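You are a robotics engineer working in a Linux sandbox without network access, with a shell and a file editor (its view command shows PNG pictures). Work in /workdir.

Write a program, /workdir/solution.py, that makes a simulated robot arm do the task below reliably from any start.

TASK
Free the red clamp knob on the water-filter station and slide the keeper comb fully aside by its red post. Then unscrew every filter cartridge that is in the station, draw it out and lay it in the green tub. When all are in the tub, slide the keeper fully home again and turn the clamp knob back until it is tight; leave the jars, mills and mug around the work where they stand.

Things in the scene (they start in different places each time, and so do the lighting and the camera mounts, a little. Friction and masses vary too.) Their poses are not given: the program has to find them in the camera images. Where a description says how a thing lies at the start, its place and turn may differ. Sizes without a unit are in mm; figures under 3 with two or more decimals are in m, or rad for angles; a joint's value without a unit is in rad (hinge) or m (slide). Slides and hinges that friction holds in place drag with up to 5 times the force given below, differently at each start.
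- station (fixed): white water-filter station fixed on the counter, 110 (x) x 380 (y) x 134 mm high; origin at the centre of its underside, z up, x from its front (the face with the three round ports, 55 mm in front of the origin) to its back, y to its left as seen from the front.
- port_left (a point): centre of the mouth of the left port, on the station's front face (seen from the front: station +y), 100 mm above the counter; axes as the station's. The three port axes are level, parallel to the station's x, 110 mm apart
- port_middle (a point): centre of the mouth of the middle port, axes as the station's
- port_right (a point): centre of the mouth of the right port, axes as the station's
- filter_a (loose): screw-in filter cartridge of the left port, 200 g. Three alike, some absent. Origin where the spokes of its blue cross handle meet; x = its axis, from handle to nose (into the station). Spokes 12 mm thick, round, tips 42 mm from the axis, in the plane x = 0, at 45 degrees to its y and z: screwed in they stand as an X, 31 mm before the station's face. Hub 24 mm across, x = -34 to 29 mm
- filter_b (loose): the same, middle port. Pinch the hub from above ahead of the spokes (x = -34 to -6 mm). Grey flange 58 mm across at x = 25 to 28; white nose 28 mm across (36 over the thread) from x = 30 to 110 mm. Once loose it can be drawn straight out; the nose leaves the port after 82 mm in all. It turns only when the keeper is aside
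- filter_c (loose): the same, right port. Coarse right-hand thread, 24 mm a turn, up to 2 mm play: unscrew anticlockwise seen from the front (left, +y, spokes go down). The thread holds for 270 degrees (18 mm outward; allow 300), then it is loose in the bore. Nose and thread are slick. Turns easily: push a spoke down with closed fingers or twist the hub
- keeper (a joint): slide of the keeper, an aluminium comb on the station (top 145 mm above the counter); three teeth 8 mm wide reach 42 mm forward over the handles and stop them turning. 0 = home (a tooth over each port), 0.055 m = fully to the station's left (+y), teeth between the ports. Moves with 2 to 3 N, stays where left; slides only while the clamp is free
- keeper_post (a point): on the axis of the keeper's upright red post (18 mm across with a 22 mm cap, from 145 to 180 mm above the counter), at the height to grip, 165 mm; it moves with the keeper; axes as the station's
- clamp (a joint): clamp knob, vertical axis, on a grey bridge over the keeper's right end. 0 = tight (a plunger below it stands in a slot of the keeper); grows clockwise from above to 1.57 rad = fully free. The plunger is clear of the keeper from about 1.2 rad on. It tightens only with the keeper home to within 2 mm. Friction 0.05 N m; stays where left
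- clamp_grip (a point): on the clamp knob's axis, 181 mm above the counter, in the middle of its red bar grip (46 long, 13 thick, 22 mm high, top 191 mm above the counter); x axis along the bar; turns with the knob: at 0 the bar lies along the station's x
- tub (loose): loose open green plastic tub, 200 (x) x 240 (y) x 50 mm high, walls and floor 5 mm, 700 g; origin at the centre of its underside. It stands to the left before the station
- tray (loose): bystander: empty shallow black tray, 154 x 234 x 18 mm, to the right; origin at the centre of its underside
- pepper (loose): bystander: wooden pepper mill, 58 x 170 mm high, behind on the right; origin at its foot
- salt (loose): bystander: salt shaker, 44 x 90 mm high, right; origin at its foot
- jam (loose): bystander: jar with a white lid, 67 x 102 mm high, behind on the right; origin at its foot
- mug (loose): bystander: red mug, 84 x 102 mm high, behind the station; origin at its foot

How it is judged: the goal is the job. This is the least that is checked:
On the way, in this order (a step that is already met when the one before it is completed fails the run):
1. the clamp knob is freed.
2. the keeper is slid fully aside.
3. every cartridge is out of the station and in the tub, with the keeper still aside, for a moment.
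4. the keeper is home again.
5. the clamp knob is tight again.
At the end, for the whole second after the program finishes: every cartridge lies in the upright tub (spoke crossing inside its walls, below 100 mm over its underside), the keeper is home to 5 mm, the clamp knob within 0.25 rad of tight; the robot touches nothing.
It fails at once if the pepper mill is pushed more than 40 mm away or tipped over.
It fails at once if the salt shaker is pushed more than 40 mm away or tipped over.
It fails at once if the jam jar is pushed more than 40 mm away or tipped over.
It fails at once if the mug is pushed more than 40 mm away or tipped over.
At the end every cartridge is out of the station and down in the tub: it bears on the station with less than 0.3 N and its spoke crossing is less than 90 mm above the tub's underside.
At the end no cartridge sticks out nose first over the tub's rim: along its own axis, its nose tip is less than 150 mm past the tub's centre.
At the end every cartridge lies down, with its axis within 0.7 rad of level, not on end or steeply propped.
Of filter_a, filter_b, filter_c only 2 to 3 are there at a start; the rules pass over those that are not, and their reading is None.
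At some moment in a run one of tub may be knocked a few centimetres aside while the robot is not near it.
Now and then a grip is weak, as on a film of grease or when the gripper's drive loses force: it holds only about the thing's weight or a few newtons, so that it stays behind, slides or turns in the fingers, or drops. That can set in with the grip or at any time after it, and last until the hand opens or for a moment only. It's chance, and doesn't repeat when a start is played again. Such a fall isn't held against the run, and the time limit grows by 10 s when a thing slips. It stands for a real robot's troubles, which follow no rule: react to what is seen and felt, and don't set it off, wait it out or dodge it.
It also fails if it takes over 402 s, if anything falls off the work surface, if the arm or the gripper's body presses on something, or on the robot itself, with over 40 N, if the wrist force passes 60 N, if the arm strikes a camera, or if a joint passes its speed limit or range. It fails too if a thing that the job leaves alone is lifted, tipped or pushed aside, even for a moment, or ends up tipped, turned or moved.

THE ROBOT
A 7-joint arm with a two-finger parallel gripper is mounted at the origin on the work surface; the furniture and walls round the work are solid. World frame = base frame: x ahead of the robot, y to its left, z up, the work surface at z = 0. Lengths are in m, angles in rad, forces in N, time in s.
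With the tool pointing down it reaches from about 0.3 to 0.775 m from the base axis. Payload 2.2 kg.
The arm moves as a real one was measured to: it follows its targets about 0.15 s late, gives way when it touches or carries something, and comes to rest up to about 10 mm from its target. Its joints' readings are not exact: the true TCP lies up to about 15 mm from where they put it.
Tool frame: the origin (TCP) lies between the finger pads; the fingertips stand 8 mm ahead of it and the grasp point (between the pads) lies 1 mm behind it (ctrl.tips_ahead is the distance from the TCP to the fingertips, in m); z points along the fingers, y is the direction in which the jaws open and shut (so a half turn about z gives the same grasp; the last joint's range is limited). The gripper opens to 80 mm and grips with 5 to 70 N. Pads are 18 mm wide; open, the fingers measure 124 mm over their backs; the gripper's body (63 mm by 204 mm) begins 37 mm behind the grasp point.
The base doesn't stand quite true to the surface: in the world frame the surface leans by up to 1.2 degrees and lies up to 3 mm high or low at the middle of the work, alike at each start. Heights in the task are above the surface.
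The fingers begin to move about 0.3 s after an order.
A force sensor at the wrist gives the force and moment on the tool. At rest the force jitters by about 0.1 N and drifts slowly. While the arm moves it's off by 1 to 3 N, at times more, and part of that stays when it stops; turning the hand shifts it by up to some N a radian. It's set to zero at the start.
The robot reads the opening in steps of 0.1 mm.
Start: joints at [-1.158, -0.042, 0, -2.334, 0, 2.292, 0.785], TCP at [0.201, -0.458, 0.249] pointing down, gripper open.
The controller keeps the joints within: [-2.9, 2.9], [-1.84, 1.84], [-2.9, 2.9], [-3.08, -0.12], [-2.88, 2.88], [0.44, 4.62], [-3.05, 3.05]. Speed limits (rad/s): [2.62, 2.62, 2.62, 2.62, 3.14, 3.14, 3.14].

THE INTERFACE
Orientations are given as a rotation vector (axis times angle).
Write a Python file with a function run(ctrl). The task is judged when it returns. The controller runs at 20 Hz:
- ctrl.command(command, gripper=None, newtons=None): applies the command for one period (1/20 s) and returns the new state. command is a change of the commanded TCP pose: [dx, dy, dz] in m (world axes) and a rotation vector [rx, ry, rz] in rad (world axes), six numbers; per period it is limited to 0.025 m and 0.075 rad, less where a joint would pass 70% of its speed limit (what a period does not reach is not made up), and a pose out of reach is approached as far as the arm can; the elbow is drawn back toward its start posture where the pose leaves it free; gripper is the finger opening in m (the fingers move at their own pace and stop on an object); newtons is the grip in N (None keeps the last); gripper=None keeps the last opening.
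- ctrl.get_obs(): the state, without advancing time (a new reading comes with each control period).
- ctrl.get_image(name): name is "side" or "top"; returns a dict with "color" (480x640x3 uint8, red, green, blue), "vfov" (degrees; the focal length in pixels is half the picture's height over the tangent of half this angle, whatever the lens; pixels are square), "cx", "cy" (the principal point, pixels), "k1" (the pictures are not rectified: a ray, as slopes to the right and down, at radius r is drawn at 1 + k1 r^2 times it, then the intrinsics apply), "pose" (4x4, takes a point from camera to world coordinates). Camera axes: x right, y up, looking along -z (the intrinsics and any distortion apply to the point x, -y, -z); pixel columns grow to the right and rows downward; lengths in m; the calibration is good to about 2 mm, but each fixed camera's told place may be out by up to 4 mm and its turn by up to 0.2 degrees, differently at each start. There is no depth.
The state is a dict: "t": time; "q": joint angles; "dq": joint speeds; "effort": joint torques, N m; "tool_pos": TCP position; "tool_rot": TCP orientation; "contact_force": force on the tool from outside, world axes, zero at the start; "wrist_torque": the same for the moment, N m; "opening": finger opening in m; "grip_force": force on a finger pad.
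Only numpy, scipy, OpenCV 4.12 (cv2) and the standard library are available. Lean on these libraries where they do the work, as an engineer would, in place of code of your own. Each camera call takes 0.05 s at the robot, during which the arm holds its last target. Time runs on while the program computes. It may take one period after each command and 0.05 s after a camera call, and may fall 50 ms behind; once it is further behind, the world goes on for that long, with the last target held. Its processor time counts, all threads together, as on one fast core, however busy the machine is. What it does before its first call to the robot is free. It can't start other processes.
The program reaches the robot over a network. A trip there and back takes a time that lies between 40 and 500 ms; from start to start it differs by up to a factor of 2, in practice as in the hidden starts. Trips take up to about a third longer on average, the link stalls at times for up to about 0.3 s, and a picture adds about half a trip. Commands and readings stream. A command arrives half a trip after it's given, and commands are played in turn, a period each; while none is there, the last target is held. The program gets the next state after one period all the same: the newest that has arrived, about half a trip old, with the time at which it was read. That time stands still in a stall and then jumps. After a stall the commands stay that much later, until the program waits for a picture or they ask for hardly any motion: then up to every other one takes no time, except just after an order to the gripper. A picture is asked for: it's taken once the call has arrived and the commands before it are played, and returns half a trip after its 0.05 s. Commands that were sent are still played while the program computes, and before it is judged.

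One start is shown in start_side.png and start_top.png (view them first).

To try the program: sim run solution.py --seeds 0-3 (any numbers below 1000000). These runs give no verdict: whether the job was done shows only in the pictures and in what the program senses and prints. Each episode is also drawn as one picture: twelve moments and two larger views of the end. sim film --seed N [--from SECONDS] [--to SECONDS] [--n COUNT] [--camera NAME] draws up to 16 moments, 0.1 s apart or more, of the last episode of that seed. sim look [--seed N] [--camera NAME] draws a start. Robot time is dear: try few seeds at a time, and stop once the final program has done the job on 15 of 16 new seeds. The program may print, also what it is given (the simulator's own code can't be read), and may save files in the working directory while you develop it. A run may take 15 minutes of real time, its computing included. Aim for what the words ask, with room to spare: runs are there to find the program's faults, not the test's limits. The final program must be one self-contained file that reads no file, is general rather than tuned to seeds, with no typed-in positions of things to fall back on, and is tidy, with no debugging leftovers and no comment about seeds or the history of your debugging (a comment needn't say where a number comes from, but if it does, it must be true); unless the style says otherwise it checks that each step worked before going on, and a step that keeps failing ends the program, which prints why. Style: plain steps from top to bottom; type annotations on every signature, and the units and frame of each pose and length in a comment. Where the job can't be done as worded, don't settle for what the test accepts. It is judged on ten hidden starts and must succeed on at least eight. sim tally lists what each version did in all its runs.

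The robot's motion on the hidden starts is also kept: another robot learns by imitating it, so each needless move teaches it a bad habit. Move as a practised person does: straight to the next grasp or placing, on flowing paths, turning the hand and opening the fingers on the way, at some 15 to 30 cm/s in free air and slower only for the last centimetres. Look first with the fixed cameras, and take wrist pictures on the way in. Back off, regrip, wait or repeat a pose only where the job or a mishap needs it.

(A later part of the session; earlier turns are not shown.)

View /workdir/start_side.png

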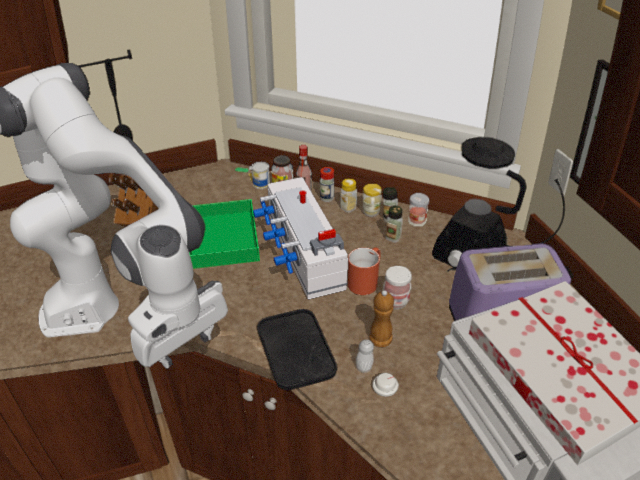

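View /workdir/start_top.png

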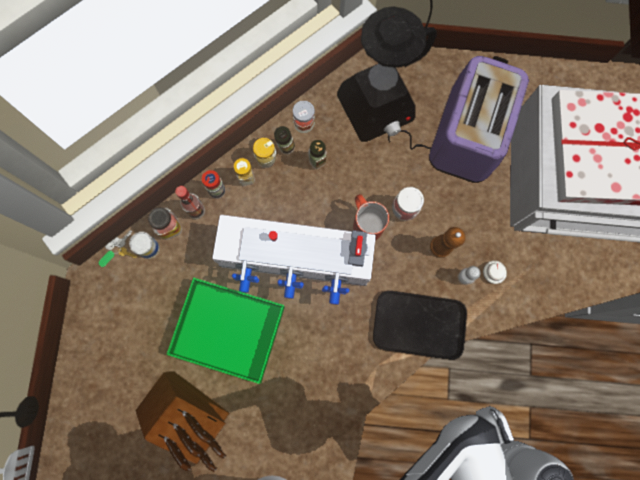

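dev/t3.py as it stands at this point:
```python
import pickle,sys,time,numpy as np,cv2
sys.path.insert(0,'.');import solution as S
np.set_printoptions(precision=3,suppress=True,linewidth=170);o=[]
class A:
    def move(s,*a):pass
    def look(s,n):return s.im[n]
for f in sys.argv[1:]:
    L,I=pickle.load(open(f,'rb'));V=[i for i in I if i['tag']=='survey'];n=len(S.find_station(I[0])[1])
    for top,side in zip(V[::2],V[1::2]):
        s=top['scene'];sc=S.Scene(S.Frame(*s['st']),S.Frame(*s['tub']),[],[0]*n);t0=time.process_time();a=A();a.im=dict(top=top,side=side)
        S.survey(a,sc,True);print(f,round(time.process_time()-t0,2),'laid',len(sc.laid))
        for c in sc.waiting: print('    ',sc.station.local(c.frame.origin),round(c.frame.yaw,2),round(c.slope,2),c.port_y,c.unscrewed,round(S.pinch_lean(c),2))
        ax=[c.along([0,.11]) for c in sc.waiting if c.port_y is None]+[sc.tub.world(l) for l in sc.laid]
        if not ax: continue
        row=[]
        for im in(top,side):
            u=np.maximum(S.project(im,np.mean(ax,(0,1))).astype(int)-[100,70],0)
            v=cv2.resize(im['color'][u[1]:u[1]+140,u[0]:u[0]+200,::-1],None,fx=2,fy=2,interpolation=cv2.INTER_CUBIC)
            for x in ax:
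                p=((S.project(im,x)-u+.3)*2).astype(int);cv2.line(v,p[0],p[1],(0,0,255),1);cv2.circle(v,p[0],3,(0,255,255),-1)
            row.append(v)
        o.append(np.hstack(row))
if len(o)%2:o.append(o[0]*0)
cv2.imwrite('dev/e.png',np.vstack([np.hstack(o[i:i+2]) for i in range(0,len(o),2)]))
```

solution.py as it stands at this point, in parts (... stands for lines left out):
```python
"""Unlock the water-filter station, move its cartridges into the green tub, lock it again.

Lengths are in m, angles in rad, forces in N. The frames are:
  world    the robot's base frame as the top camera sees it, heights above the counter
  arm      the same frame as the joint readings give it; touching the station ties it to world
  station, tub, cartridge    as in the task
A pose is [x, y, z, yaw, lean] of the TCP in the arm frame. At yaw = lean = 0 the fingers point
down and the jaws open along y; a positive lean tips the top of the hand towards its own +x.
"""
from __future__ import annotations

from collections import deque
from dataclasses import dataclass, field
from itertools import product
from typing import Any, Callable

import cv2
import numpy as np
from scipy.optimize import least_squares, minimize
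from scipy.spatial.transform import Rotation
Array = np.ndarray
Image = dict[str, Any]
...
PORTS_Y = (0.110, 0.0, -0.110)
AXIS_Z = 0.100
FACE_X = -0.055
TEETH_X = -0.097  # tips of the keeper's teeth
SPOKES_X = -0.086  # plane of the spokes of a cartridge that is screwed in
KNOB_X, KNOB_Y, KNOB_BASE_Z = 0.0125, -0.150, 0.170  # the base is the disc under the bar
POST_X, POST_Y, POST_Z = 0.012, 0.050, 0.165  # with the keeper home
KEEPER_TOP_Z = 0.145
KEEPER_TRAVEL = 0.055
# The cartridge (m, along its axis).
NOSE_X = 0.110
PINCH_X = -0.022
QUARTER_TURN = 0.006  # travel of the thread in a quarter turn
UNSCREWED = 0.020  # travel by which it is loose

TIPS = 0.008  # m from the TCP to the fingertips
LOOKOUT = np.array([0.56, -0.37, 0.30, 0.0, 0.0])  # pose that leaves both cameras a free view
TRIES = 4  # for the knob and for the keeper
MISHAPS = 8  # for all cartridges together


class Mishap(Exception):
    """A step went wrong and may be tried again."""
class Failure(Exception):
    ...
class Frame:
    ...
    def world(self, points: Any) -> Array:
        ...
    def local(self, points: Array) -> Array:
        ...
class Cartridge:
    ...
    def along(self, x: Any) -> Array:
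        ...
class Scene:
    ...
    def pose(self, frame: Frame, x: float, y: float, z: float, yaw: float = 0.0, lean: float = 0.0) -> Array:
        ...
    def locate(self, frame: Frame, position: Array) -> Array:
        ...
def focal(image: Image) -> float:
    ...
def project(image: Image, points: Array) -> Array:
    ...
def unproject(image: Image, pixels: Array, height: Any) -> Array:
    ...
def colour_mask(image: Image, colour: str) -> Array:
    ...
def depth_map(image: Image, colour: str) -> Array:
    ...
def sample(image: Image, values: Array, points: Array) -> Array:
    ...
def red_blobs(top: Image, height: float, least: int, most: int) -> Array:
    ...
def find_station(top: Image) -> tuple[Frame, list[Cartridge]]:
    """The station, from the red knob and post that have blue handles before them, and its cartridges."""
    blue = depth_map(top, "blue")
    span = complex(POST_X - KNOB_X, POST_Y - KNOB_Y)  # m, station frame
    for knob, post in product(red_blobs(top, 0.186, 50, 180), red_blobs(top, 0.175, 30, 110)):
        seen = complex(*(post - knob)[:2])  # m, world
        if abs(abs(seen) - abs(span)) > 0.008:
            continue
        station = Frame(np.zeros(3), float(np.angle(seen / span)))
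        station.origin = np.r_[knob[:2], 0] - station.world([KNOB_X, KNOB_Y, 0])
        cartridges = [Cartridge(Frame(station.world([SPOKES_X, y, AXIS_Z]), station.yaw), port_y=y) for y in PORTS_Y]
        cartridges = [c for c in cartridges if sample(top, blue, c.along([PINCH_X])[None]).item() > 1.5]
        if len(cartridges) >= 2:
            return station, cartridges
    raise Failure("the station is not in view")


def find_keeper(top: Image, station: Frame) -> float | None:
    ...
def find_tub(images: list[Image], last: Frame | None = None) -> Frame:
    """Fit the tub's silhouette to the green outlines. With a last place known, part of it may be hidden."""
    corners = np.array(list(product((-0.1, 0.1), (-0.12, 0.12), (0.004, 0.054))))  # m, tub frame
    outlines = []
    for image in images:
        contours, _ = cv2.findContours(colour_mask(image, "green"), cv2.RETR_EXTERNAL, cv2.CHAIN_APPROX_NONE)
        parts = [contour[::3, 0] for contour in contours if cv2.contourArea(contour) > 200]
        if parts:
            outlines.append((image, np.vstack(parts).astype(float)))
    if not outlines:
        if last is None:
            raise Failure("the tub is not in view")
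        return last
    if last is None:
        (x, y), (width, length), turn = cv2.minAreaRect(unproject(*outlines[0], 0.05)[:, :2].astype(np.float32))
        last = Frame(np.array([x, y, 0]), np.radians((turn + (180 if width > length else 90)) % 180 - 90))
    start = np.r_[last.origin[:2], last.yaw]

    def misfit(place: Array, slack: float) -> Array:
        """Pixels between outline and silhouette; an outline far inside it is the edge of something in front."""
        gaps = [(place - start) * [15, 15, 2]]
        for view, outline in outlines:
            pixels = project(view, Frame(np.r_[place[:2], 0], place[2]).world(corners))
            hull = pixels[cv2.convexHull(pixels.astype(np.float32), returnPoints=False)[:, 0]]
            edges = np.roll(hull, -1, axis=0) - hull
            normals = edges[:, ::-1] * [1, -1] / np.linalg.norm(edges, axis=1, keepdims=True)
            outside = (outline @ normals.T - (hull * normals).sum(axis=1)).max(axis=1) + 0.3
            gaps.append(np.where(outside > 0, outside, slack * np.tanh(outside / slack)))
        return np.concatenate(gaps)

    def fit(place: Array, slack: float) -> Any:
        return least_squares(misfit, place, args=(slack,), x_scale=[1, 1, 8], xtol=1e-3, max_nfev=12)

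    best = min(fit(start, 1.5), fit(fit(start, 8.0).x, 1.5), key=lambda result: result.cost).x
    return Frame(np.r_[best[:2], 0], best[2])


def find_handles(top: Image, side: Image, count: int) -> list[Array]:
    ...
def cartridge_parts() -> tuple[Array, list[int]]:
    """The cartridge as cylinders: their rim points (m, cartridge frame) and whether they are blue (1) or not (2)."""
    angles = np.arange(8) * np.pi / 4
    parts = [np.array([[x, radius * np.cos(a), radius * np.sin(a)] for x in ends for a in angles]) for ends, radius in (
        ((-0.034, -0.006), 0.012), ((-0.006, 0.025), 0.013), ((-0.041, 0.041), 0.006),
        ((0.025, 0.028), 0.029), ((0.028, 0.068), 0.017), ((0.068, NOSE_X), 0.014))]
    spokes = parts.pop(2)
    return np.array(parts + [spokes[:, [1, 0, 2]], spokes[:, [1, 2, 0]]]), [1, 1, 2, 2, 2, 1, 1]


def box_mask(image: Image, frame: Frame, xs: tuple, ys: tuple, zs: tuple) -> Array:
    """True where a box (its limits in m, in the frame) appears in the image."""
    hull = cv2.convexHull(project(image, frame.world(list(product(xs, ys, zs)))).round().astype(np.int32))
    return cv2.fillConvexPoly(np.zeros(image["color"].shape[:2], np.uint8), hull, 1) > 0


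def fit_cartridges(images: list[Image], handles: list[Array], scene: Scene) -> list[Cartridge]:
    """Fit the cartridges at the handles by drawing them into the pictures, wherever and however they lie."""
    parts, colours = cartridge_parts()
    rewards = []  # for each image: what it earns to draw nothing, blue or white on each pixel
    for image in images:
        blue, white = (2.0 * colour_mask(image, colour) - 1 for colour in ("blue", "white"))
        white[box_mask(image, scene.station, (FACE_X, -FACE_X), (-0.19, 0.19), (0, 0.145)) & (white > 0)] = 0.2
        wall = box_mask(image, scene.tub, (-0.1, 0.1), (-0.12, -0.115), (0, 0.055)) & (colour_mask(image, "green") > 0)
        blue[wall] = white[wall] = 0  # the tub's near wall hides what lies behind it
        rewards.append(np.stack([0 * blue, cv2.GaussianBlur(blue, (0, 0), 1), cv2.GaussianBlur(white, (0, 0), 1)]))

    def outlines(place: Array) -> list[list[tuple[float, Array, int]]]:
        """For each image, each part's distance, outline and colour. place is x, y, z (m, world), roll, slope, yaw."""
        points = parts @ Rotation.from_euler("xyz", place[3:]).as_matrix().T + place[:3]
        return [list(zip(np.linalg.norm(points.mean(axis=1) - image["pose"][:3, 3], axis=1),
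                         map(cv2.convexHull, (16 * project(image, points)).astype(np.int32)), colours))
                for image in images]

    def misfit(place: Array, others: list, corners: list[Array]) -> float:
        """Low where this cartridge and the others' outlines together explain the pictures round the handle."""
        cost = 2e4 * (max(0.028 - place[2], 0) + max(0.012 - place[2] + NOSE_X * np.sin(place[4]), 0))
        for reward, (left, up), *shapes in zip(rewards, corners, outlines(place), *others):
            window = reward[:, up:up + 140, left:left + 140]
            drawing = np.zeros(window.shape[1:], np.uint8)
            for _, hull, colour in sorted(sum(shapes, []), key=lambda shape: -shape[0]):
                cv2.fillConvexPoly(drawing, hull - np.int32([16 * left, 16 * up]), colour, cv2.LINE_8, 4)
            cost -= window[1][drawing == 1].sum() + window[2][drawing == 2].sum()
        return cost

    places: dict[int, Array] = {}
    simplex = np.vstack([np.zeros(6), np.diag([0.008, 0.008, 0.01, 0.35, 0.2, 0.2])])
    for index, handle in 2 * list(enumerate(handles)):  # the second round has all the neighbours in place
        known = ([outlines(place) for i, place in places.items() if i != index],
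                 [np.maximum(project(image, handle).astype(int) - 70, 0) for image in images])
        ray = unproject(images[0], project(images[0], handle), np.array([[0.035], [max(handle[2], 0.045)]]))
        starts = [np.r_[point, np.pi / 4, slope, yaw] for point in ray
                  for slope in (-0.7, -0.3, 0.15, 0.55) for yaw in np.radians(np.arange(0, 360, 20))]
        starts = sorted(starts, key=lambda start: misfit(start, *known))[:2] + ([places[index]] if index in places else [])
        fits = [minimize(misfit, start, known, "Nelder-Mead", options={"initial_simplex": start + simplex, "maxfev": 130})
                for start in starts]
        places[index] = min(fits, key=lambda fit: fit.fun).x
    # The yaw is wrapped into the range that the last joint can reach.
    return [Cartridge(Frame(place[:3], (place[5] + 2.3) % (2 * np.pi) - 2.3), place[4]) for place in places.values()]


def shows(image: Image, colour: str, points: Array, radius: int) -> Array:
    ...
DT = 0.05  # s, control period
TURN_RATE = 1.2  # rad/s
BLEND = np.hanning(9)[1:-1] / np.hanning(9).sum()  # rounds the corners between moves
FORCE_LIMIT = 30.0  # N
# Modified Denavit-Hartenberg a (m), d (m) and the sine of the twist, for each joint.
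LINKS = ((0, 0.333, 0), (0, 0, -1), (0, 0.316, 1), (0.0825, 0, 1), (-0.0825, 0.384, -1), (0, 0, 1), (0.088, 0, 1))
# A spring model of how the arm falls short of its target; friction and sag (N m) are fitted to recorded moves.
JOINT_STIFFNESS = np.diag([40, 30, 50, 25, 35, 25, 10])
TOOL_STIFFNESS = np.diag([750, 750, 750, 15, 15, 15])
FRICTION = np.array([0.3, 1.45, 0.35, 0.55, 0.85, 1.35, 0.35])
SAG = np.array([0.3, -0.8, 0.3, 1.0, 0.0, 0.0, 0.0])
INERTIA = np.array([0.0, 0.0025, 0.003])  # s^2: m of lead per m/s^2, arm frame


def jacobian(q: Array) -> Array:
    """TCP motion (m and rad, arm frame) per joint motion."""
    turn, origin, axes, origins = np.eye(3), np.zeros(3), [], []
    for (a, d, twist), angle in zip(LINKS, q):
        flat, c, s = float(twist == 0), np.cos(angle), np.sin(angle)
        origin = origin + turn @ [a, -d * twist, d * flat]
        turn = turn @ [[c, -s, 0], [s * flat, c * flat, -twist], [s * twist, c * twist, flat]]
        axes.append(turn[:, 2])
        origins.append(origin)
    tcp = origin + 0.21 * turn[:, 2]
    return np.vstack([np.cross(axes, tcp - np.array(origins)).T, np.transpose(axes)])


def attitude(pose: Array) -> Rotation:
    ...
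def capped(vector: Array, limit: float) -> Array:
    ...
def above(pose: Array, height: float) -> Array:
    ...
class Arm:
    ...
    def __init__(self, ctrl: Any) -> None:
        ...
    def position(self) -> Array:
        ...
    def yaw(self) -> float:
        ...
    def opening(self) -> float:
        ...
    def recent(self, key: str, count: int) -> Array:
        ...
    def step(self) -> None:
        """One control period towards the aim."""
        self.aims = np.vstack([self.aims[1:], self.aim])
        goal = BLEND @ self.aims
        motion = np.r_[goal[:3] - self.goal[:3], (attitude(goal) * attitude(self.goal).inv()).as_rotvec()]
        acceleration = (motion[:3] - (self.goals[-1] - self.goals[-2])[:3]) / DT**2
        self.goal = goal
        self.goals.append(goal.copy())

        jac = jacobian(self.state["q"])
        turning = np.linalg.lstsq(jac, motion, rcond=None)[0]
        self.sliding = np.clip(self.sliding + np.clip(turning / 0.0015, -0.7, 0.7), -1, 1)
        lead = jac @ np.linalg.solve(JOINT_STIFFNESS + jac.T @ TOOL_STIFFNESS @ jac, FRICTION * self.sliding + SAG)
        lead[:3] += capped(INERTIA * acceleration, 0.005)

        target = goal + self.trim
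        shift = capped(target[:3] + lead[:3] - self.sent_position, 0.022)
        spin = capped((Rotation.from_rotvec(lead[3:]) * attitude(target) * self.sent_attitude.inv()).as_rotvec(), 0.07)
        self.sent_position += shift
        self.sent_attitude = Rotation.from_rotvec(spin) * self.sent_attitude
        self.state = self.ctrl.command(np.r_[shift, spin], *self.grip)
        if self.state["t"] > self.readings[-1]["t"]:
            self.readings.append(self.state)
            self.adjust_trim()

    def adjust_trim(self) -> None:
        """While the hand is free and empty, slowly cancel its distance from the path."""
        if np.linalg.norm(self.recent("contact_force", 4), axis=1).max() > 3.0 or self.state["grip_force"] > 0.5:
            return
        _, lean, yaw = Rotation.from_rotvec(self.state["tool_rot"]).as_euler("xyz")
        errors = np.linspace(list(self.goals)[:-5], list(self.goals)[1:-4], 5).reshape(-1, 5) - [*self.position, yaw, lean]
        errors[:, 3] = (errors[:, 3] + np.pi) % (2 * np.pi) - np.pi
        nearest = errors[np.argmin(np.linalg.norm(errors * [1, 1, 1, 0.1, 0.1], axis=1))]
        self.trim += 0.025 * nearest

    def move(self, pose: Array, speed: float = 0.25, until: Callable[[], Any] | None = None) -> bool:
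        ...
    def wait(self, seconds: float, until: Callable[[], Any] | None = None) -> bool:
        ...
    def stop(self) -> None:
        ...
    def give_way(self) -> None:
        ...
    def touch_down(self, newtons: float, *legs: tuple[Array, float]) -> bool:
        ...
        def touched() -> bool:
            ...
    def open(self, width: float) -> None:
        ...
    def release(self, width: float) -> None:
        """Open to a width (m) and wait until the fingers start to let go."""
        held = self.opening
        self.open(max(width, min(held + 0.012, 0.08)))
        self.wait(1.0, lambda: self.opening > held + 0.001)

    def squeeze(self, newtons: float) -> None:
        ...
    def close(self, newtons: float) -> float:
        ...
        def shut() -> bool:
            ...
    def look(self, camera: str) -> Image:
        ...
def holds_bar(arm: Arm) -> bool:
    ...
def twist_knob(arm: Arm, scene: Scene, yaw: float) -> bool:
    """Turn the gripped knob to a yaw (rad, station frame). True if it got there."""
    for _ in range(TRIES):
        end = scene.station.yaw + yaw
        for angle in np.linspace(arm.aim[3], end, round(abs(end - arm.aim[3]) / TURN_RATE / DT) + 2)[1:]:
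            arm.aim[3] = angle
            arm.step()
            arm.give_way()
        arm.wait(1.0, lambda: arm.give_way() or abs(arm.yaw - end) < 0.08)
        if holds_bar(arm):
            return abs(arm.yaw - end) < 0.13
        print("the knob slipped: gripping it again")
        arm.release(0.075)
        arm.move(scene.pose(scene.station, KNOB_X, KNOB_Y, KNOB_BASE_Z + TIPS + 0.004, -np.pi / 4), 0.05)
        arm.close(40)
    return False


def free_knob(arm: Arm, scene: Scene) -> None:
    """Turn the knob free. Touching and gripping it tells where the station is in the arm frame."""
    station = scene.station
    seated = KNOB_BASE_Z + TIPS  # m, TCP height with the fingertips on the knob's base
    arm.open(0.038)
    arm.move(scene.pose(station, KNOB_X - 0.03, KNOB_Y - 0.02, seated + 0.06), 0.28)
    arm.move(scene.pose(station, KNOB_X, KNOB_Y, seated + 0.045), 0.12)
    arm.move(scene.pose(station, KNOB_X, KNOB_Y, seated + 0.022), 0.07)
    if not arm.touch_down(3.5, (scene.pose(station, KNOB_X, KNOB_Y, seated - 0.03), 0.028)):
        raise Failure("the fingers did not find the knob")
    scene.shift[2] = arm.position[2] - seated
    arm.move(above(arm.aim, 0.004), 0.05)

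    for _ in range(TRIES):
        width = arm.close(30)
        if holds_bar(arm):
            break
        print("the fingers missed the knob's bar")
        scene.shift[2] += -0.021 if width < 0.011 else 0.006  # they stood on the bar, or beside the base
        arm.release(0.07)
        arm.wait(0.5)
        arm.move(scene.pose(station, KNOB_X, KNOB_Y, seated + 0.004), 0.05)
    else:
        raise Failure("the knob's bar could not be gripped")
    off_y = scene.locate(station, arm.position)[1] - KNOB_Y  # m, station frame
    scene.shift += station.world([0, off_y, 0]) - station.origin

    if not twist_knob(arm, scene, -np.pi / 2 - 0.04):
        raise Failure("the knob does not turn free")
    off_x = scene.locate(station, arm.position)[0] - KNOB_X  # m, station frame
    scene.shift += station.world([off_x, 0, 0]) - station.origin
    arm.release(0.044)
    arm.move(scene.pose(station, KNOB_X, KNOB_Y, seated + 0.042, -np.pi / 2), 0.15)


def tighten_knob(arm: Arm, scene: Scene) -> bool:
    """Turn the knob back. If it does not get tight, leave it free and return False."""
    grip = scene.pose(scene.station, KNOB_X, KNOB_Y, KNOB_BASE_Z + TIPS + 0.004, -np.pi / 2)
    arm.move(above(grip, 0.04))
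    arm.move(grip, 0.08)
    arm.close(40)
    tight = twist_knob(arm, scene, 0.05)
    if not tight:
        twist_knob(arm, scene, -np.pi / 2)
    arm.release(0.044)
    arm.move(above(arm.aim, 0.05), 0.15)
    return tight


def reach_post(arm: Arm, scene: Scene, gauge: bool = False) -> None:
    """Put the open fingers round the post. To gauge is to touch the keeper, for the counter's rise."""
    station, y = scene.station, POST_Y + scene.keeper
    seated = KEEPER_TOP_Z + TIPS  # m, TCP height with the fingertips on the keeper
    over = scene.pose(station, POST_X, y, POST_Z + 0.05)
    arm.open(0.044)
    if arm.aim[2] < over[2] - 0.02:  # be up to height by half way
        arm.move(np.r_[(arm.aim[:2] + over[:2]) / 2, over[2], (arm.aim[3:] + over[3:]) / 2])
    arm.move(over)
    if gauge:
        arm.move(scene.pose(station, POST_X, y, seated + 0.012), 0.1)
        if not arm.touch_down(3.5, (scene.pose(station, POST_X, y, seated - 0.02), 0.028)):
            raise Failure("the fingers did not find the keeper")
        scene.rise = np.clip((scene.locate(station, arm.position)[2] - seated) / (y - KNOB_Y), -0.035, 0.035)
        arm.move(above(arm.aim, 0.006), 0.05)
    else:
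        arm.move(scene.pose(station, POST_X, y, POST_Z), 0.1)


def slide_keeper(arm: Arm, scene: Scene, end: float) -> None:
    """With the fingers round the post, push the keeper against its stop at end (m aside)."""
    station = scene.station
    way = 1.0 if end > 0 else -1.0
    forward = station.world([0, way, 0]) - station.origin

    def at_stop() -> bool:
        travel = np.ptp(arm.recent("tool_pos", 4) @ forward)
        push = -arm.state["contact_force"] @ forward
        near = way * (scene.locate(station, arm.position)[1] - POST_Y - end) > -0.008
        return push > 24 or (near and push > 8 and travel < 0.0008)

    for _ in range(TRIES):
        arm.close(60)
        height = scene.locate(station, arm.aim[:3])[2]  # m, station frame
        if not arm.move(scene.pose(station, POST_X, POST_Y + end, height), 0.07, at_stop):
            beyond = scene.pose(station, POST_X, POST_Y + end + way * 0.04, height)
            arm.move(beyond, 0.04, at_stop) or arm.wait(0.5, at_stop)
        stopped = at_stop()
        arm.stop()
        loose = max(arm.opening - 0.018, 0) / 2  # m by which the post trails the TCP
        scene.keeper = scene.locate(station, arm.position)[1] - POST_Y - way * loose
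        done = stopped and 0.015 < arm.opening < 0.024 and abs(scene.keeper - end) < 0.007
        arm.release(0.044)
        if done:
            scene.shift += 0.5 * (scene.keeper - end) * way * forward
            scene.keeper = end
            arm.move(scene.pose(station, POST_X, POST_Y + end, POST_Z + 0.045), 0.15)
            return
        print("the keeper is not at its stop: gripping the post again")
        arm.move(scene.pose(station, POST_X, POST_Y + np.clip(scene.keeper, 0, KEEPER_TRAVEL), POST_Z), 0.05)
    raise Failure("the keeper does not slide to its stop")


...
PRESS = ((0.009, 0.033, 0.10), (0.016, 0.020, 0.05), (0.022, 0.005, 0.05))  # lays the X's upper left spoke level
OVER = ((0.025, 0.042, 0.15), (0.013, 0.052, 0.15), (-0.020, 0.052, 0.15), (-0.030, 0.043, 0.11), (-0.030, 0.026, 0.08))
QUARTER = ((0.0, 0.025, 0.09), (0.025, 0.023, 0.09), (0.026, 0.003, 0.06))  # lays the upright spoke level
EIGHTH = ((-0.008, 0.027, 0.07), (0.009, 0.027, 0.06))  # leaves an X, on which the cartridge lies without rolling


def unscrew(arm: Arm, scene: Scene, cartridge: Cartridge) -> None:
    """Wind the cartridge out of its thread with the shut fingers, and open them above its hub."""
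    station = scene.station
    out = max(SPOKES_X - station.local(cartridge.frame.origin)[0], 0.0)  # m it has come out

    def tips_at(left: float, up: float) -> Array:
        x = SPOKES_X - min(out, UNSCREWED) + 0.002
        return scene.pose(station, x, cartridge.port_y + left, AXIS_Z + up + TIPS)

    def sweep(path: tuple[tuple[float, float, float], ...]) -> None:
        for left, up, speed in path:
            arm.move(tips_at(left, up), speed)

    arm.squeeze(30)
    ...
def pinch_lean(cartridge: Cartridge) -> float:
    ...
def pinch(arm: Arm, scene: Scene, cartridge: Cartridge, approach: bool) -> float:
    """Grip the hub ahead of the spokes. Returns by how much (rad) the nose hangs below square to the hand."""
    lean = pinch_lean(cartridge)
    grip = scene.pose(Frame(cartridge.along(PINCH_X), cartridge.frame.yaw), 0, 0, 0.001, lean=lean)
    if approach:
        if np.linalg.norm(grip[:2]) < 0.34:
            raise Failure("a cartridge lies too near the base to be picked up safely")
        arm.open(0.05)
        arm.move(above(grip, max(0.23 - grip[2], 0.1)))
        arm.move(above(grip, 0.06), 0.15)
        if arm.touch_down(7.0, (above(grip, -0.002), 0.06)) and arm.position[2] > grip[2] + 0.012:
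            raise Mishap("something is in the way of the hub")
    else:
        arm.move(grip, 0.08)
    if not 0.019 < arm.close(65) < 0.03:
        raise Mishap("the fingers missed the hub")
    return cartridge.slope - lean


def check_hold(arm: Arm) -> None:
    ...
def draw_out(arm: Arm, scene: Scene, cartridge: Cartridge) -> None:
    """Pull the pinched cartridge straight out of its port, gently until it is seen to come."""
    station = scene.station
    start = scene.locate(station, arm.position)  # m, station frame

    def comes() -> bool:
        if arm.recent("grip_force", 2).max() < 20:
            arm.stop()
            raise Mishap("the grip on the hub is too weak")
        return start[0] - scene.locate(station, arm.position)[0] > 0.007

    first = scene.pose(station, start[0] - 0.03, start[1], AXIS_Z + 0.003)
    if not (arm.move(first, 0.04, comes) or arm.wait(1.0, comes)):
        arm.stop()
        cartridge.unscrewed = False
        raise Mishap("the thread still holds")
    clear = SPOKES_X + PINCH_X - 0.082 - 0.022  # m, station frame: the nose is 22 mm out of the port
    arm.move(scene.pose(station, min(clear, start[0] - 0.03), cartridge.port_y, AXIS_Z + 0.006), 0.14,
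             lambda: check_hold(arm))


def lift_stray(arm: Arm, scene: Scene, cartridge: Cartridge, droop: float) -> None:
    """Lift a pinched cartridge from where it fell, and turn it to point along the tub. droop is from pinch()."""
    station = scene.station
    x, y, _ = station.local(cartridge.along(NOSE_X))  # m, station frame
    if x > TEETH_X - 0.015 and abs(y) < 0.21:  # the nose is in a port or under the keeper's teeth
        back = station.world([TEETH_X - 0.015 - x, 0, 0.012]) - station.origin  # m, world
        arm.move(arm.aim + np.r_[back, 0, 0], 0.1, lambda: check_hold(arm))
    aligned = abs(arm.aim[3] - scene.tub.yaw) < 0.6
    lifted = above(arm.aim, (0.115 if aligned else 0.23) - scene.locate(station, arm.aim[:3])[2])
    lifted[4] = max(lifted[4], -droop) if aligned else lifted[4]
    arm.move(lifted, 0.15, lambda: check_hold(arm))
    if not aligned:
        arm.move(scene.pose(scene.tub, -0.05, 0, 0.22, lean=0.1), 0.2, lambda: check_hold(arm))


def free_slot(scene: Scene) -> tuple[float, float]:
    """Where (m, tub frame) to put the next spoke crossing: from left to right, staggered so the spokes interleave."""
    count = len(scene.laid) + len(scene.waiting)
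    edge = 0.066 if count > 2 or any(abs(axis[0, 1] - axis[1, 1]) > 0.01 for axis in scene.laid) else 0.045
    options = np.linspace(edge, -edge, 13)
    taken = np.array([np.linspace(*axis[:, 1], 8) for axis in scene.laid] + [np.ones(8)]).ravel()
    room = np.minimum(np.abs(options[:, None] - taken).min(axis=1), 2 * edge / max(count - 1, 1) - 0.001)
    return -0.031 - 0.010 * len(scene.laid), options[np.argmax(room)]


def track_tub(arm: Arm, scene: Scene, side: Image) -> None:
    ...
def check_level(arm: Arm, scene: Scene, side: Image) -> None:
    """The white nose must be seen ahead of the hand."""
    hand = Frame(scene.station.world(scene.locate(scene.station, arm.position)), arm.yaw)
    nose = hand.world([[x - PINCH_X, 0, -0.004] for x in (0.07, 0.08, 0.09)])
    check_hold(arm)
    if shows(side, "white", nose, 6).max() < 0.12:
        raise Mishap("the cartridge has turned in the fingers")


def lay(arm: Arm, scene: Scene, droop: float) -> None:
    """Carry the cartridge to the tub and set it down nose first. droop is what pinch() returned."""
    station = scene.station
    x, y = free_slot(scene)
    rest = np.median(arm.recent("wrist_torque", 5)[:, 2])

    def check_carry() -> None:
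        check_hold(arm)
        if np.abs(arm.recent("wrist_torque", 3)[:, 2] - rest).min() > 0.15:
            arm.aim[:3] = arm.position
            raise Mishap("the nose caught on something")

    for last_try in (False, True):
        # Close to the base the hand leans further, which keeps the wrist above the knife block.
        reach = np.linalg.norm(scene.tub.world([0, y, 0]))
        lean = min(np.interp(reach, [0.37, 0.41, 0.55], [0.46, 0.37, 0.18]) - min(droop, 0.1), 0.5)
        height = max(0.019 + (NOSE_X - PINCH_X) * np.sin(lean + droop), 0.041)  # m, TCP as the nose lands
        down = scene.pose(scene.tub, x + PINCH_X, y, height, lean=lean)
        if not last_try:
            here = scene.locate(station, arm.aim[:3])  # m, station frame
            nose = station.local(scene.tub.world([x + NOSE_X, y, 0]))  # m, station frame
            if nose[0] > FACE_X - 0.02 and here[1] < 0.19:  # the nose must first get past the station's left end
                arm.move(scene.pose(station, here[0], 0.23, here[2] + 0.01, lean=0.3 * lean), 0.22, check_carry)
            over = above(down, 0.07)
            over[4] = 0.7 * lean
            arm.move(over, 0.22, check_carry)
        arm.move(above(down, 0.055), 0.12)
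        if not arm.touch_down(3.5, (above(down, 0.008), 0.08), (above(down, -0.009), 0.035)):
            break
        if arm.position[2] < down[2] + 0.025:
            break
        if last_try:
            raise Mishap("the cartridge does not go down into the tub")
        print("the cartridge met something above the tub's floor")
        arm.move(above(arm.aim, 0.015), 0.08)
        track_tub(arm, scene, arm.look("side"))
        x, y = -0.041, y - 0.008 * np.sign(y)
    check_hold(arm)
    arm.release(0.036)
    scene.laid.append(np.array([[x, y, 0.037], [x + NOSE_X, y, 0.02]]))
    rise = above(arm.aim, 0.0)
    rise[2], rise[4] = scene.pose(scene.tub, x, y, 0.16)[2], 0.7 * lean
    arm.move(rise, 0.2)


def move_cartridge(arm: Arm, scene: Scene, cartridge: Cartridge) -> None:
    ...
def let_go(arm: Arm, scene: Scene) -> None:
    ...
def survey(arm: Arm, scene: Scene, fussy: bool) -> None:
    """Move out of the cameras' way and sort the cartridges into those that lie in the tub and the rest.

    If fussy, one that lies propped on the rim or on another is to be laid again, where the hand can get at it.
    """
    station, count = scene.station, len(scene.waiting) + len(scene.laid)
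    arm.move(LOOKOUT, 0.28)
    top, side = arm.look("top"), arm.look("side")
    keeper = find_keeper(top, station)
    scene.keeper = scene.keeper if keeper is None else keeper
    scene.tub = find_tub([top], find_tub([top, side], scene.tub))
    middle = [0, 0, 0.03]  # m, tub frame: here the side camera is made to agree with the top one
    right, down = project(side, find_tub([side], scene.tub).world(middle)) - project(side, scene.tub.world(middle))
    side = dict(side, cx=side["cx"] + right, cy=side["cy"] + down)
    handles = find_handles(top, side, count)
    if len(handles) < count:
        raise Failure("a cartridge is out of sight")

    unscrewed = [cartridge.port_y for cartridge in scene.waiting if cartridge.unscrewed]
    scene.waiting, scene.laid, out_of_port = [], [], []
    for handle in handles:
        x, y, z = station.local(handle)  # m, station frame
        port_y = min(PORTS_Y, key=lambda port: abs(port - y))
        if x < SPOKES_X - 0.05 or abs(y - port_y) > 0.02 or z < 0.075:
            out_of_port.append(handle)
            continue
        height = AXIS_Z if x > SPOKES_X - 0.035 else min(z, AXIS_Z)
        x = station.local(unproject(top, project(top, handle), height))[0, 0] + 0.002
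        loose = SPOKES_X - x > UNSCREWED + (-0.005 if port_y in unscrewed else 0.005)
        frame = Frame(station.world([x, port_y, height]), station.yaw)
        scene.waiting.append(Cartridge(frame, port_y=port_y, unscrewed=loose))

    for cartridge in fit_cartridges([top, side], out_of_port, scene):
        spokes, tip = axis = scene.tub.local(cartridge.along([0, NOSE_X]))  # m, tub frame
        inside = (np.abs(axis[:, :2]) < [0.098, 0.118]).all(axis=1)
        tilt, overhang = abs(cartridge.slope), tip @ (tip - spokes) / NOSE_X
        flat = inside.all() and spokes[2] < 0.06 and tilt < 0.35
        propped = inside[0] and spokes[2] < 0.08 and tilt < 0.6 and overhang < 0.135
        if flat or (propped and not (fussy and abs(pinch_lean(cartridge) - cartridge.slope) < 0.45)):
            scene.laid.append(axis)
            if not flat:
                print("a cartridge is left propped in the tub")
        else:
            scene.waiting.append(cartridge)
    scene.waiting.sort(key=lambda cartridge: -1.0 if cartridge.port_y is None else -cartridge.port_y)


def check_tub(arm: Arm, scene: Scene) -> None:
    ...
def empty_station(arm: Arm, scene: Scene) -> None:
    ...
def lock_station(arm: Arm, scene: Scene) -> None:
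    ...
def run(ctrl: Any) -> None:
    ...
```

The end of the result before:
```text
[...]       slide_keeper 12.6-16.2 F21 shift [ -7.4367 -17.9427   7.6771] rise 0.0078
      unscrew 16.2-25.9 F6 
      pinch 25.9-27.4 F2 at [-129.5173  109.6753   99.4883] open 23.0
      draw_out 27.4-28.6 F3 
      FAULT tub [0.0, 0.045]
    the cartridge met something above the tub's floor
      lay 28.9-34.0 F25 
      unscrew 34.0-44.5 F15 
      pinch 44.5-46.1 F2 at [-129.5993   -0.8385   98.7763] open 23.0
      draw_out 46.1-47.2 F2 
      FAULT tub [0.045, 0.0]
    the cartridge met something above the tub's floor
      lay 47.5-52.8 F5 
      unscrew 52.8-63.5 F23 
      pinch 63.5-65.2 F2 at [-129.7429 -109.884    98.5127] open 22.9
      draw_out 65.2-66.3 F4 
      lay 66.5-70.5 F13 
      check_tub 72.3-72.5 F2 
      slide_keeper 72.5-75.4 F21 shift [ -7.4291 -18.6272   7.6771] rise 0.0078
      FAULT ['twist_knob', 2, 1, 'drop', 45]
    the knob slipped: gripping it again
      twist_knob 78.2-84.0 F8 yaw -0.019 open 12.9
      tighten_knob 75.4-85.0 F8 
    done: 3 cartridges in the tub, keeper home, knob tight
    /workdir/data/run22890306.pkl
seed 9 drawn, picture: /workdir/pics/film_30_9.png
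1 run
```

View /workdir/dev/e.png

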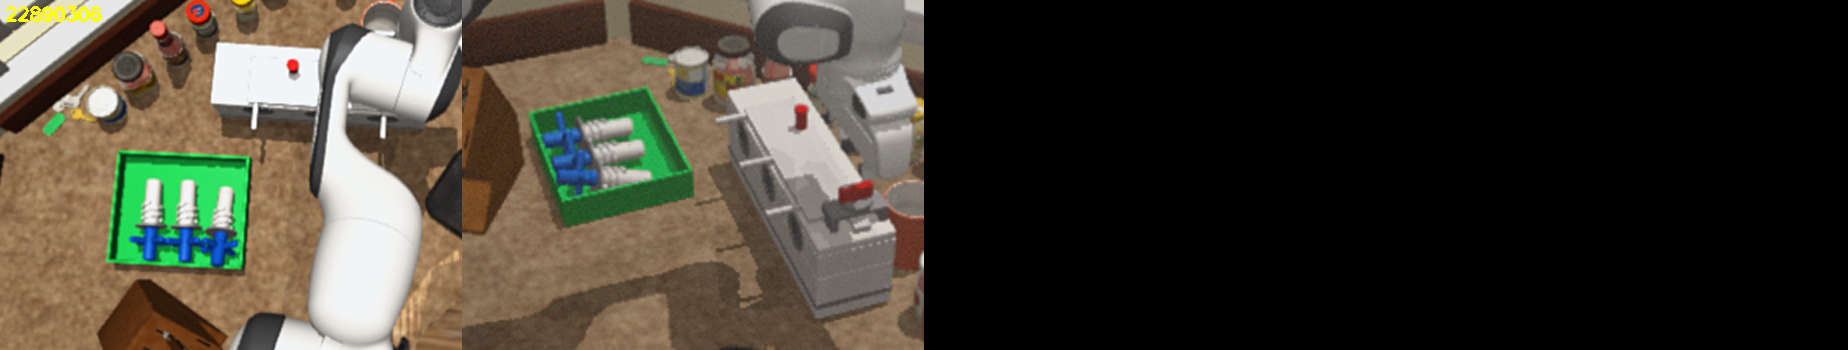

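```bash
cd /workdir; python3 - <<'EOF'
import pickle,numpy as np,sys
sys.path.insert(0,'.');import solution as S
np.set_printoptions(precision=1,suppress=True,linewidth=170)
L,I=pickle.load(open('data/run22890306.pkl','rb'));s=I[-1]['scene'];sc=S.Scene(S.Frame(*s['st']),None,[],shift=s['shift'],rise=s['rise'])
for k,l in enumerate(L):
    if l['tag'] in('unscrew','lay') and np.linalg.norm(l['contact_force'])>9: print(k*.05,l['tag'],sc.locate(sc.station,l['tool_pos'])*1e3,sc.locate(sc.station,l['goal'][:3])*1e3,l['contact_force'],l['opening'])
EOF
```

```text
30.8 lay [-285.   353.9   76.1] [-284.1  358.4   51.9] [-5.9 -4.  15.9] 0.022866
30.85 lay [-284.8  354.    76.1] [-285.   353.9   76.2] [-4.3 -5.5 14.4] 0.022866
30.900000000000002 lay [-284.7  354.    76. ] [-285.   353.9   76.8] [-4.4 -5.9 14.8] 0.022866
30.950000000000003 lay [-284.8  354.    75.9] [-285.   353.9   78.2] [-5.1 -6.4 17. ] 0.022866
31.0 lay [-284.8  354.    75.5] [-285.   353.9   80.6] [-6.1 -7.1 20.9] 0.022866
31.05 lay [-284.9  354.    75.2] [-285.   353.9   83.6] [-6.4 -7.6 23.5] 0.022866
31.1 lay [-284.8  354.2   75.3] [-285.   353.9   86.6] [-4.6 -4.4 15.6] 0.022866
32.75 lay [-291.   304.5   48.5] [-288.4  306.1   38.7] [-4.4 -2.9 10.7] 0.022866
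32.95 lay [-290.6  304.9   48.5] [-290.9  304.7   48.6] [-3.1 -1.3  8.7] 0.022866
33.0 lay [-290.7  304.9   48.4] [-290.9  304.7   48.6] [-3.2 -1.  10. ] 0.022866
33.050000000000004 lay [-290.8  305.    48.3] [-290.9  304.7   48.6] [-3.7 -1.5 11.4] 0.022866
33.1 lay [-290.8  305.    48.3] [-290.9  304.7   48.6] [-3.2 -1.5  9.9] 0.022866
38.800000000000004 unscrew [-91.   28.6 117. ] [-95.3  22.3 148.2] [-4.8 -7.7 12.2] 0.000412
55.900000000000006 unscrew [-83.8 -81.  119.3] [-90.  -97.8 157. ] [-8.4 -3.1 21.3] 0.000412
57.85 unscrew [-89.1 -81.7 118.1] [-95.8 -91.9 153.4] [-5.2 -2.1 15.2] 0.000412
57.900000000000006 unscrew [-89.1 -81.7 118.1] [-96.  -97.8 157. ] [-5.2 -2.1 15.2] 0.000412
61.85 unscrew [-101.7  -81.5  117.6] [-103.9  -91.9  153.4] [-2.4 -1.6 10.2] 0.000412
69.45 lay [-313.3  166.5   60.8] [-315.1  166.3   61.3] [-1.  -0.6  9.5] 0.022866
69.5 lay [-313.   166.6   60.6] [-315.1  166.3   61.3] [-0.8 -0.8 11.2] 0.022866
69.55 lay [-312.6  166.6   60.4] [-315.1  166.3   61.3] [-1.2 -1.  12.3] 0.022866
69.60000000000001 lay [-312.3  166.7   60.3] [-315.1  166.3   61.3] [-1.4 -1.  13. ] 0.022866
```

```bash
cd /workdir; cat > dev/edit2.py <<'EOF'
s=open('solution.py').read()
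def rep(a,b):
    global s
    assert s.count(a)==1,a
    s=s.replace(a,b)
rep('''A pose is [x, y, z, yaw, lean] of the TCP in the arm frame. At yaw = lean = 0 the fingers point
down and the jaws open along y; a positive lean tips the top of the hand towards its own +x.
''','''A pose is [x, y, z, yaw, lean] of the TCP in the arm frame. At yaw = lean = 0 the fingers point
down and the jaws open along y; a positive lean tips the top of the hand towards its own +x.
The numbers in scene.pose(frame, x, y, z) are m in that frame, and the speed of a move is in m/s.
run(), at the end of the file, lists the steps of the job.
''')
rep("# pose that leaves both cameras a free view","# pose (m and rad, arm frame) out of both cameras' way")
rep('''    span = complex''','''    span = complex''')
rep('''    """The cartridge as cylinders: their rim points (m, cartridge frame) and whether they are blue (1) or not (2)."""
    angles = np.arange(8) * np.pi / 4
    parts = [np.array([[x, radius * np.cos(a), radius * np.sin(a)] for x in ends for a in angles]) for ends, radius in (
        ((-0.034, -0.006), 0.012), ((-0.006, 0.025), 0.013), ((-0.041, 0.041), 0.006),
        ((0.025, 0.028), 0.029), ((0.028, 0.068), 0.017), ((0.068, NOSE_X), 0.014))]
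    spokes = parts.pop(2)
    return np.array(parts + [spokes[:, [1, 0, 2]], spokes[:, [1, 2, 0]]]), [1, 1, 2, 2, 2, 1, 1]
''','''    """The cartridge as cylinders: their rim points (m, cartridge frame) and colours (1 = blue, 2 = white)."""

    def cylinder(start: float, end: float, radius: float) -> Array:
        """Rim points (m) round the x axis."""
        angles = np.arange(8) * np.pi / 4
        return np.array([[x, radius * np.cos(a), radius * np.sin(a)] for x in (start, end) for a in angles])

    spokes = cylinder(-0.041, 0.041, 0.006)
    blue = [cylinder(-0.034, -0.006, 0.012), cylinder(-0.006, 0.025, 0.013), spokes[:, [1, 0, 2]], spokes[:, [1, 2, 0]]]
    white = [cylinder(0.025, 0.028, 0.029), cylinder(0.028, 0.068, 0.017), cylinder(0.068, NOSE_X, 0.014)]
    return np.array(blue + white), [1] * len(blue) + [2] * len(white)
''')
rep('''def box_mask(image: Image, frame: Frame, xs: tuple, ys: tuple, zs: tuple) -> Array:
    """True where a box (its limits in m, in the frame) appears in the image."""
    hull = cv2.convexHull(project(image, frame.world(list(product(xs, ys, zs)))).round().astype(np.int32))
''','''def box_mask(image: Image, frame: Frame, *limits: tuple[float, float]) -> Array:
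    """True where a box (its x, y and z limits in m, in the frame) appears in the image."""
    hull = cv2.convexHull(project(image, frame.world(list(product(*limits)))).round().astype(np.int32))
''')
rep('''        starts = sorted(starts, key=lambda start: misfit(start, *known))[:2] + ([places[index]] if index in places else [])
        fits = [minimize(misfit, start, known, "Nelder-Mead", options={"initial_simplex": start + simplex, "maxfev": 130})
                for start in starts]
''','''        starts = sorted(starts, key=lambda start: misfit(start, *known))[:2]
        if index in places:
            starts.append(places[index])
        fits = [minimize(misfit, start, known, "Nelder-Mead", options={"initial_simplex": start + steps, "maxfev": 130})
                for start in starts]
''')
rep('''    simplex = np.vstack([np.zeros(6), np.diag([0.008, 0.008, 0.01, 0.35, 0.2, 0.2])])''','''    steps = np.vstack([np.zeros(6), np.diag([0.008, 0.008, 0.01, 0.35, 0.2, 0.2])])  # m and rad''')
rep('''    """Fit the cartridges at the handles by drawing them into the pictures, wherever and however they lie."""''','''    """Fit the cartridges at the handles (m, world) by drawing them into the pictures, however they lie."""''')
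rep('''    start = np.r_[last.origin[:2], last.yaw]
''','''    start = np.r_[last.origin[:2], last.yaw]  # a place: x, y (m) and yaw, world
''')
rep('''        errors = np.linspace(list(self.goals)[:-5], list(self.goals)[1:-4], 5).reshape(-1, 5) - [*self.position, yaw, lean]
''','''        path = np.linspace(list(self.goals)[:-5], list(self.goals)[1:-4], 5).reshape(-1, 5)  # poses
        errors = path - [*self.position, yaw, lean]
''')
rep('''JOINT_STIFFNESS = np.diag([40, 30, 50, 25, 35, 25, 10])
TOOL_STIFFNESS = np.diag([750, 750, 750, 15, 15, 15])
''','''JOINT_STIFFNESS = np.diag([40, 30, 50, 25, 35, 25, 10])  # N m/rad
TOOL_STIFFNESS = np.diag([750, 750, 750, 15, 15, 15])  # N/m and N m/rad
''')
rep('''    tcp = origin + 0.21 * turn[:, 2]''','''    tcp = origin + 0.21 * turn[:, 2]  # m, arm frame''')
rep('''        target = goal + self.trim
''','''        target = goal + self.trim  # pose
''')
rep('''        held = self.opening
''','''        held = self.opening  # m
''')
rep('''        end = scene.station.yaw + yaw
''','''        end = scene.station.yaw + yaw  # rad, arm frame
''')
rep('''        width = arm.close(30)
''','''        width = arm.close(30)  # m
''')
rep('''KNOB_BASE_Z + TIPS + 0.004, -np.pi / 2)
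    arm.move(above(grip''','''KNOB_BASE_Z + TIPS + 0.004, -np.pi / 2)  # pose
    arm.move(above(grip''')
rep('''    station, y = scene.station, POST_Y + scene.keeper
''','''    station = scene.station
    y = POST_Y + scene.keeper  # m, station frame
''')
rep('''    over = scene.pose(station, POST_X, y, POST_Z + 0.05)
''','''    over = scene.pose(station, POST_X, y, POST_Z + 0.05)  # pose
''')
rep('''    forward = station.world([0, way, 0]) - station.origin
''','''    forward = station.world([0, way, 0]) - station.origin  # unit vector, world
''')
rep('''        travel = np.ptp(arm.recent("tool_pos", 4) @ forward)
        push = -arm.state["contact_force"] @ forward
''','''        travel = np.ptp(arm.recent("tool_pos", 4) @ forward)  # m
        push = -arm.state["contact_force"] @ forward  # N
''')
rep('''POST_Y + end + way * 0.04, height)
            arm.move(beyond, 0.04, at_stop) or arm.wait(0.5, at_stop)
''','''POST_Y + end + way * 0.04, height)  # pose
            if not arm.move(beyond, 0.04, at_stop):
                arm.wait(0.5, at_stop)
''')
rep('''        arm.wait(1.0, lambda: arm.give_way() or abs(arm.yaw - end) < 0.08)
''','''        arm.wait(1.0, turned)
''')
rep('''    for _ in range(TRIES):
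        end = scene.station.yaw + yaw  # rad, arm frame
''','''    end = scene.station.yaw + yaw  # rad, arm frame

    def turned() -> bool:
        arm.give_way()
        return abs(arm.yaw - end) < 0.08

    for _ in range(TRIES):
''')
rep('''    def tips_at(left: float, up: float) -> Array:
        x = SPOKES_X - min(out, UNSCREWED) + 0.002
''','''    def tips_at(left: float, up: float) -> Array:
        """The pose with the fingertips in the plane of the spokes, left of and above the axis (m)."""
        x = SPOKES_X - min(out, UNSCREWED) + 0.002  # m, station frame
''')
rep('''0, 0, 0.001, lean=lean)
''','''0, 0, 0.001, lean=lean)  # pose
''')
rep('''start[1], AXIS_Z + 0.003)
''','''start[1], AXIS_Z + 0.003)  # pose
''')
rep('''- scene.locate(station, arm.aim[:3])[2])
    lifted[4] = max(lifted[4], -droop) if aligned else lifted[4]
''','''- scene.locate(station, arm.aim[:3])[2])  # pose
    if aligned:
        lifted[4] = max(lifted[4], -droop)  # a raised nose is brought level
''')
rep('''    options = np.linspace(edge, -edge, 13)
''','''    options = np.linspace(edge, -edge, 13)  # y, m, tub frame
''')
rep('''for x in (0.07, 0.08, 0.09)])
''','''for x in (0.07, 0.08, 0.09)])  # m, world
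''')
rep('''    x, y = free_slot(scene)
    rest = np.median(arm.recent("wrist_torque", 5)[:, 2])
''','''    x, y = free_slot(scene)  # m, tub frame
    rest = np.median(arm.recent("wrist_torque", 5)[:, 2])  # N m
''')
rep('''scene.tub.world([0, y, 0]))
''','''scene.tub.world([0, y, 0]))  # m from the base
''')
rep('''y, height, lean=lean)
''','''y, height, lean=lean)  # pose
''')
rep('''            over = above(down, 0.07)
            over[4] = 0.7 * lean
            arm.move(over, 0.22, check_carry)
''','''            arm.move(scene.pose(scene.tub, x + PINCH_X, y, height + 0.07, lean=0.7 * lean), 0.22, check_carry)
''')
rep('''        if not arm.touch_down(3.5, (above(down, 0.008), 0.08), (above(down, -0.009), 0.035)):
            break
        if arm.position[2] < down[2] + 0.025:
            break
''','''        touched = arm.touch_down(3.5, (above(down, 0.008), 0.08), (above(down, -0.009), 0.035))
        if not touched or arm.position[2] < down[2] + 0.025:
            break
''')
rep('''    rise = above(arm.aim, 0.0)
    rise[2], rise[4] = scene.pose(scene.tub, x, y, 0.16)[2], 0.7 * lean
    arm.move(rise, 0.2)
''','''    top = scene.pose(scene.tub, x, y, 0.16)[2]  # m, arm frame
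    arm.move(np.r_[arm.aim[:2], top, arm.aim[3], 0.7 * lean], 0.2)
''')
rep('''        height = AXIS_Z if x > SPOKES_X - 0.035 else min(z, AXIS_Z)
''','''        height = AXIS_Z if x > SPOKES_X - 0.035 else min(z, AXIS_Z)  # m: far out of its port, it sags
''')
rep('''        tilt, overhang = abs(cartridge.slope), tip @ (tip - spokes) / NOSE_X
''','''        tilt = abs(cartridge.slope)
        overhang = tip @ (tip - spokes) / NOSE_X  # m, along its axis: the nose tip past the tub's centre
''')
open('solution.py','w').write(s)
EOF
python3 dev/edit2.py; awk 'length>120{print FILENAME": "FNR": "length}' solution.py; python3 -m pyflakes solution.py 2>&1|head; python3 dev/t3.py data/run22867476.pkl; grep -n -i -E 'seed|debug|TODO' solution.py; wc -l solution.py
```

```text
data/run22867476.pkl 0.78 laid 1
     [-0.259  0.227  0.041] 0.18 -0.74 None False 0.18
     [-0.086 -0.11   0.1  ] -0.05 0.0 -0.11 False 0.0
data/run22867476.pkl 0.67 laid 1
     [-0.249  0.225  0.043] 0.1 -0.7 None False 0.16
     [-0.086 -0.11   0.1  ] -0.05 0.0 -0.11 False 0.0
data/run22867476.pkl 0.67 laid 1
     [-0.238  0.225  0.04 ] 0.05 -0.74 None False 0.14
     [-0.086 -0.11   0.1  ] -0.05 0.0 -0.11 False 0.0
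data/run22867476.pkl 1.01 laid 2
     [-0.134 -0.092  0.033] -0.24 -0.71 None False -0.3
995 solution.py
```

```bash
cd /workdir; sim run solution.py --seeds 100-103
```

```text
seed 100: ran (65.07 s)
  peaks (forces smoothed over 0.04 s; joint_speed as a share of its limit): {'wrist_N': 23.67, 'joint_speed': 0.36}
  printed:
    done: 2 cartridges in the tub, keeper home, knob tight
seed 101: ran (64.08 s)
  peaks (forces smoothed over 0.04 s; joint_speed as a share of its limit): {'wrist_N': 20.68, 'joint_speed': 0.37}
  printed:
    done: 2 cartridges in the tub, keeper home, knob tight
seed 102: ran (76.8 s)
  peaks (forces smoothed over 0.04 s; joint_speed as a share of its limit): {'wrist_N': 20.64, 'joint_speed': 0.36}
  printed:
    done: 3 cartridges in the tub, keeper home, knob tight
seed 103: ran (83.23 s)
  peaks (forces smoothed over 0.04 s; joint_speed as a share of its limit): {'wrist_N': 20.69, 'joint_speed': 0.37}
  printed:
    the fingers missed the knob's bar
    done: 3 cartridges in the tub, keeper home, knob tight
seed 100 drawn, picture: /workdir/pics/film_34_100.png
seed 101 drawn, picture: /workdir/pics/film_34_101.png
seed 102 drawn, picture: /workdir/pics/film_34_102.png
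seed 103 drawn, picture: /workdir/pics/film_34_103.png
4 run
```

View /workdir/pics/film_34_103.png

```bash
cd /workdir; sim film --seed 103 --from 2.5 --to 8.5 --n 12 --camera side; python3 -c "
import cv2;print(cv2.imread('pics/film_34_103.png').shape)"
```

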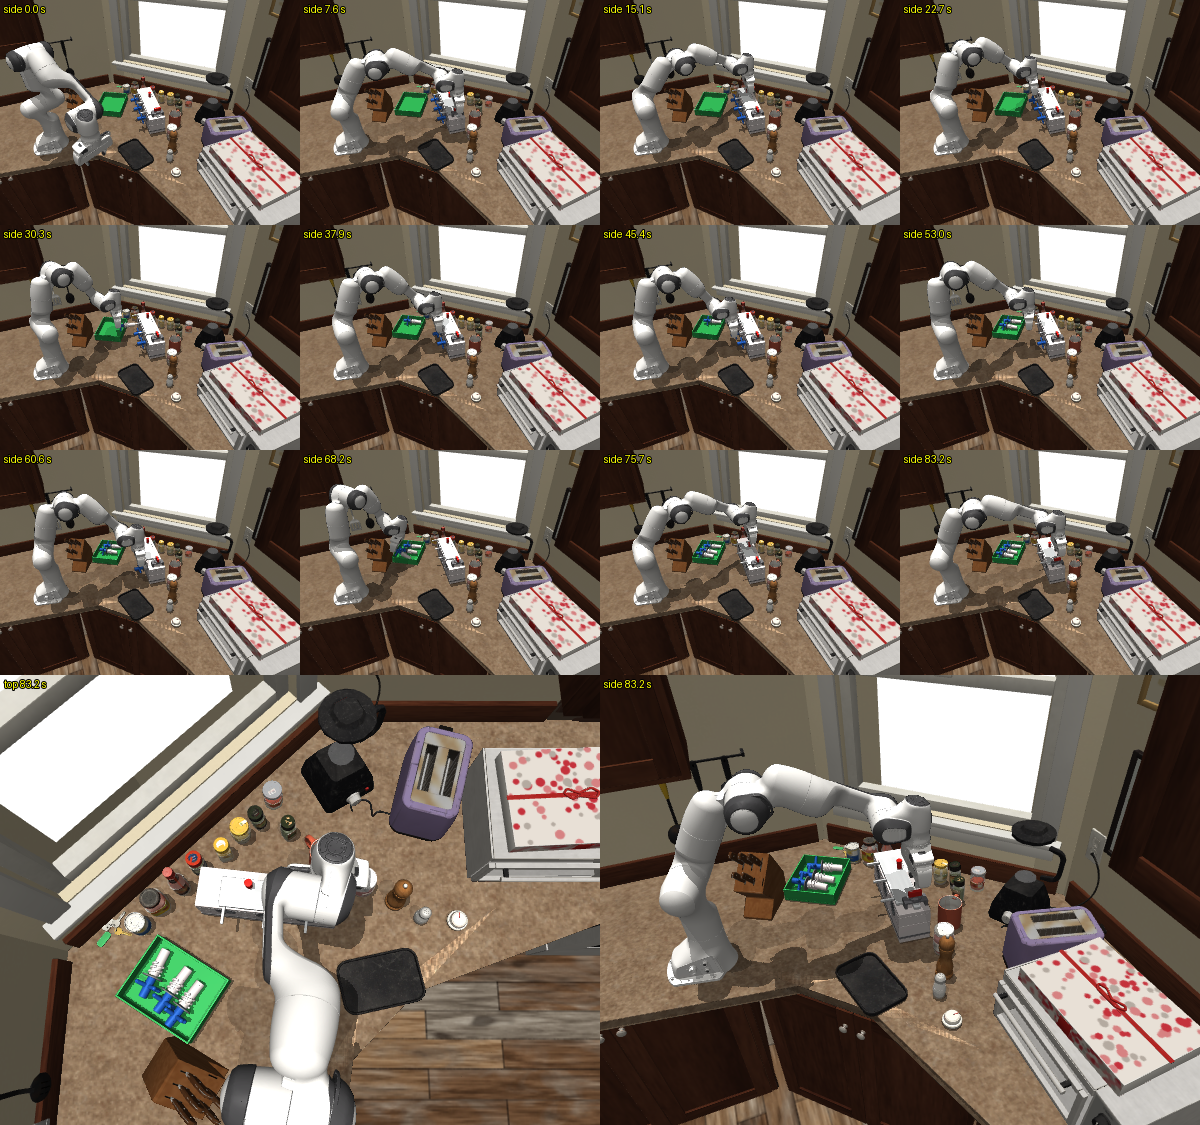

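```text
picture: /workdir/pics/part_4_103.png
(1125, 1200, 3)
```

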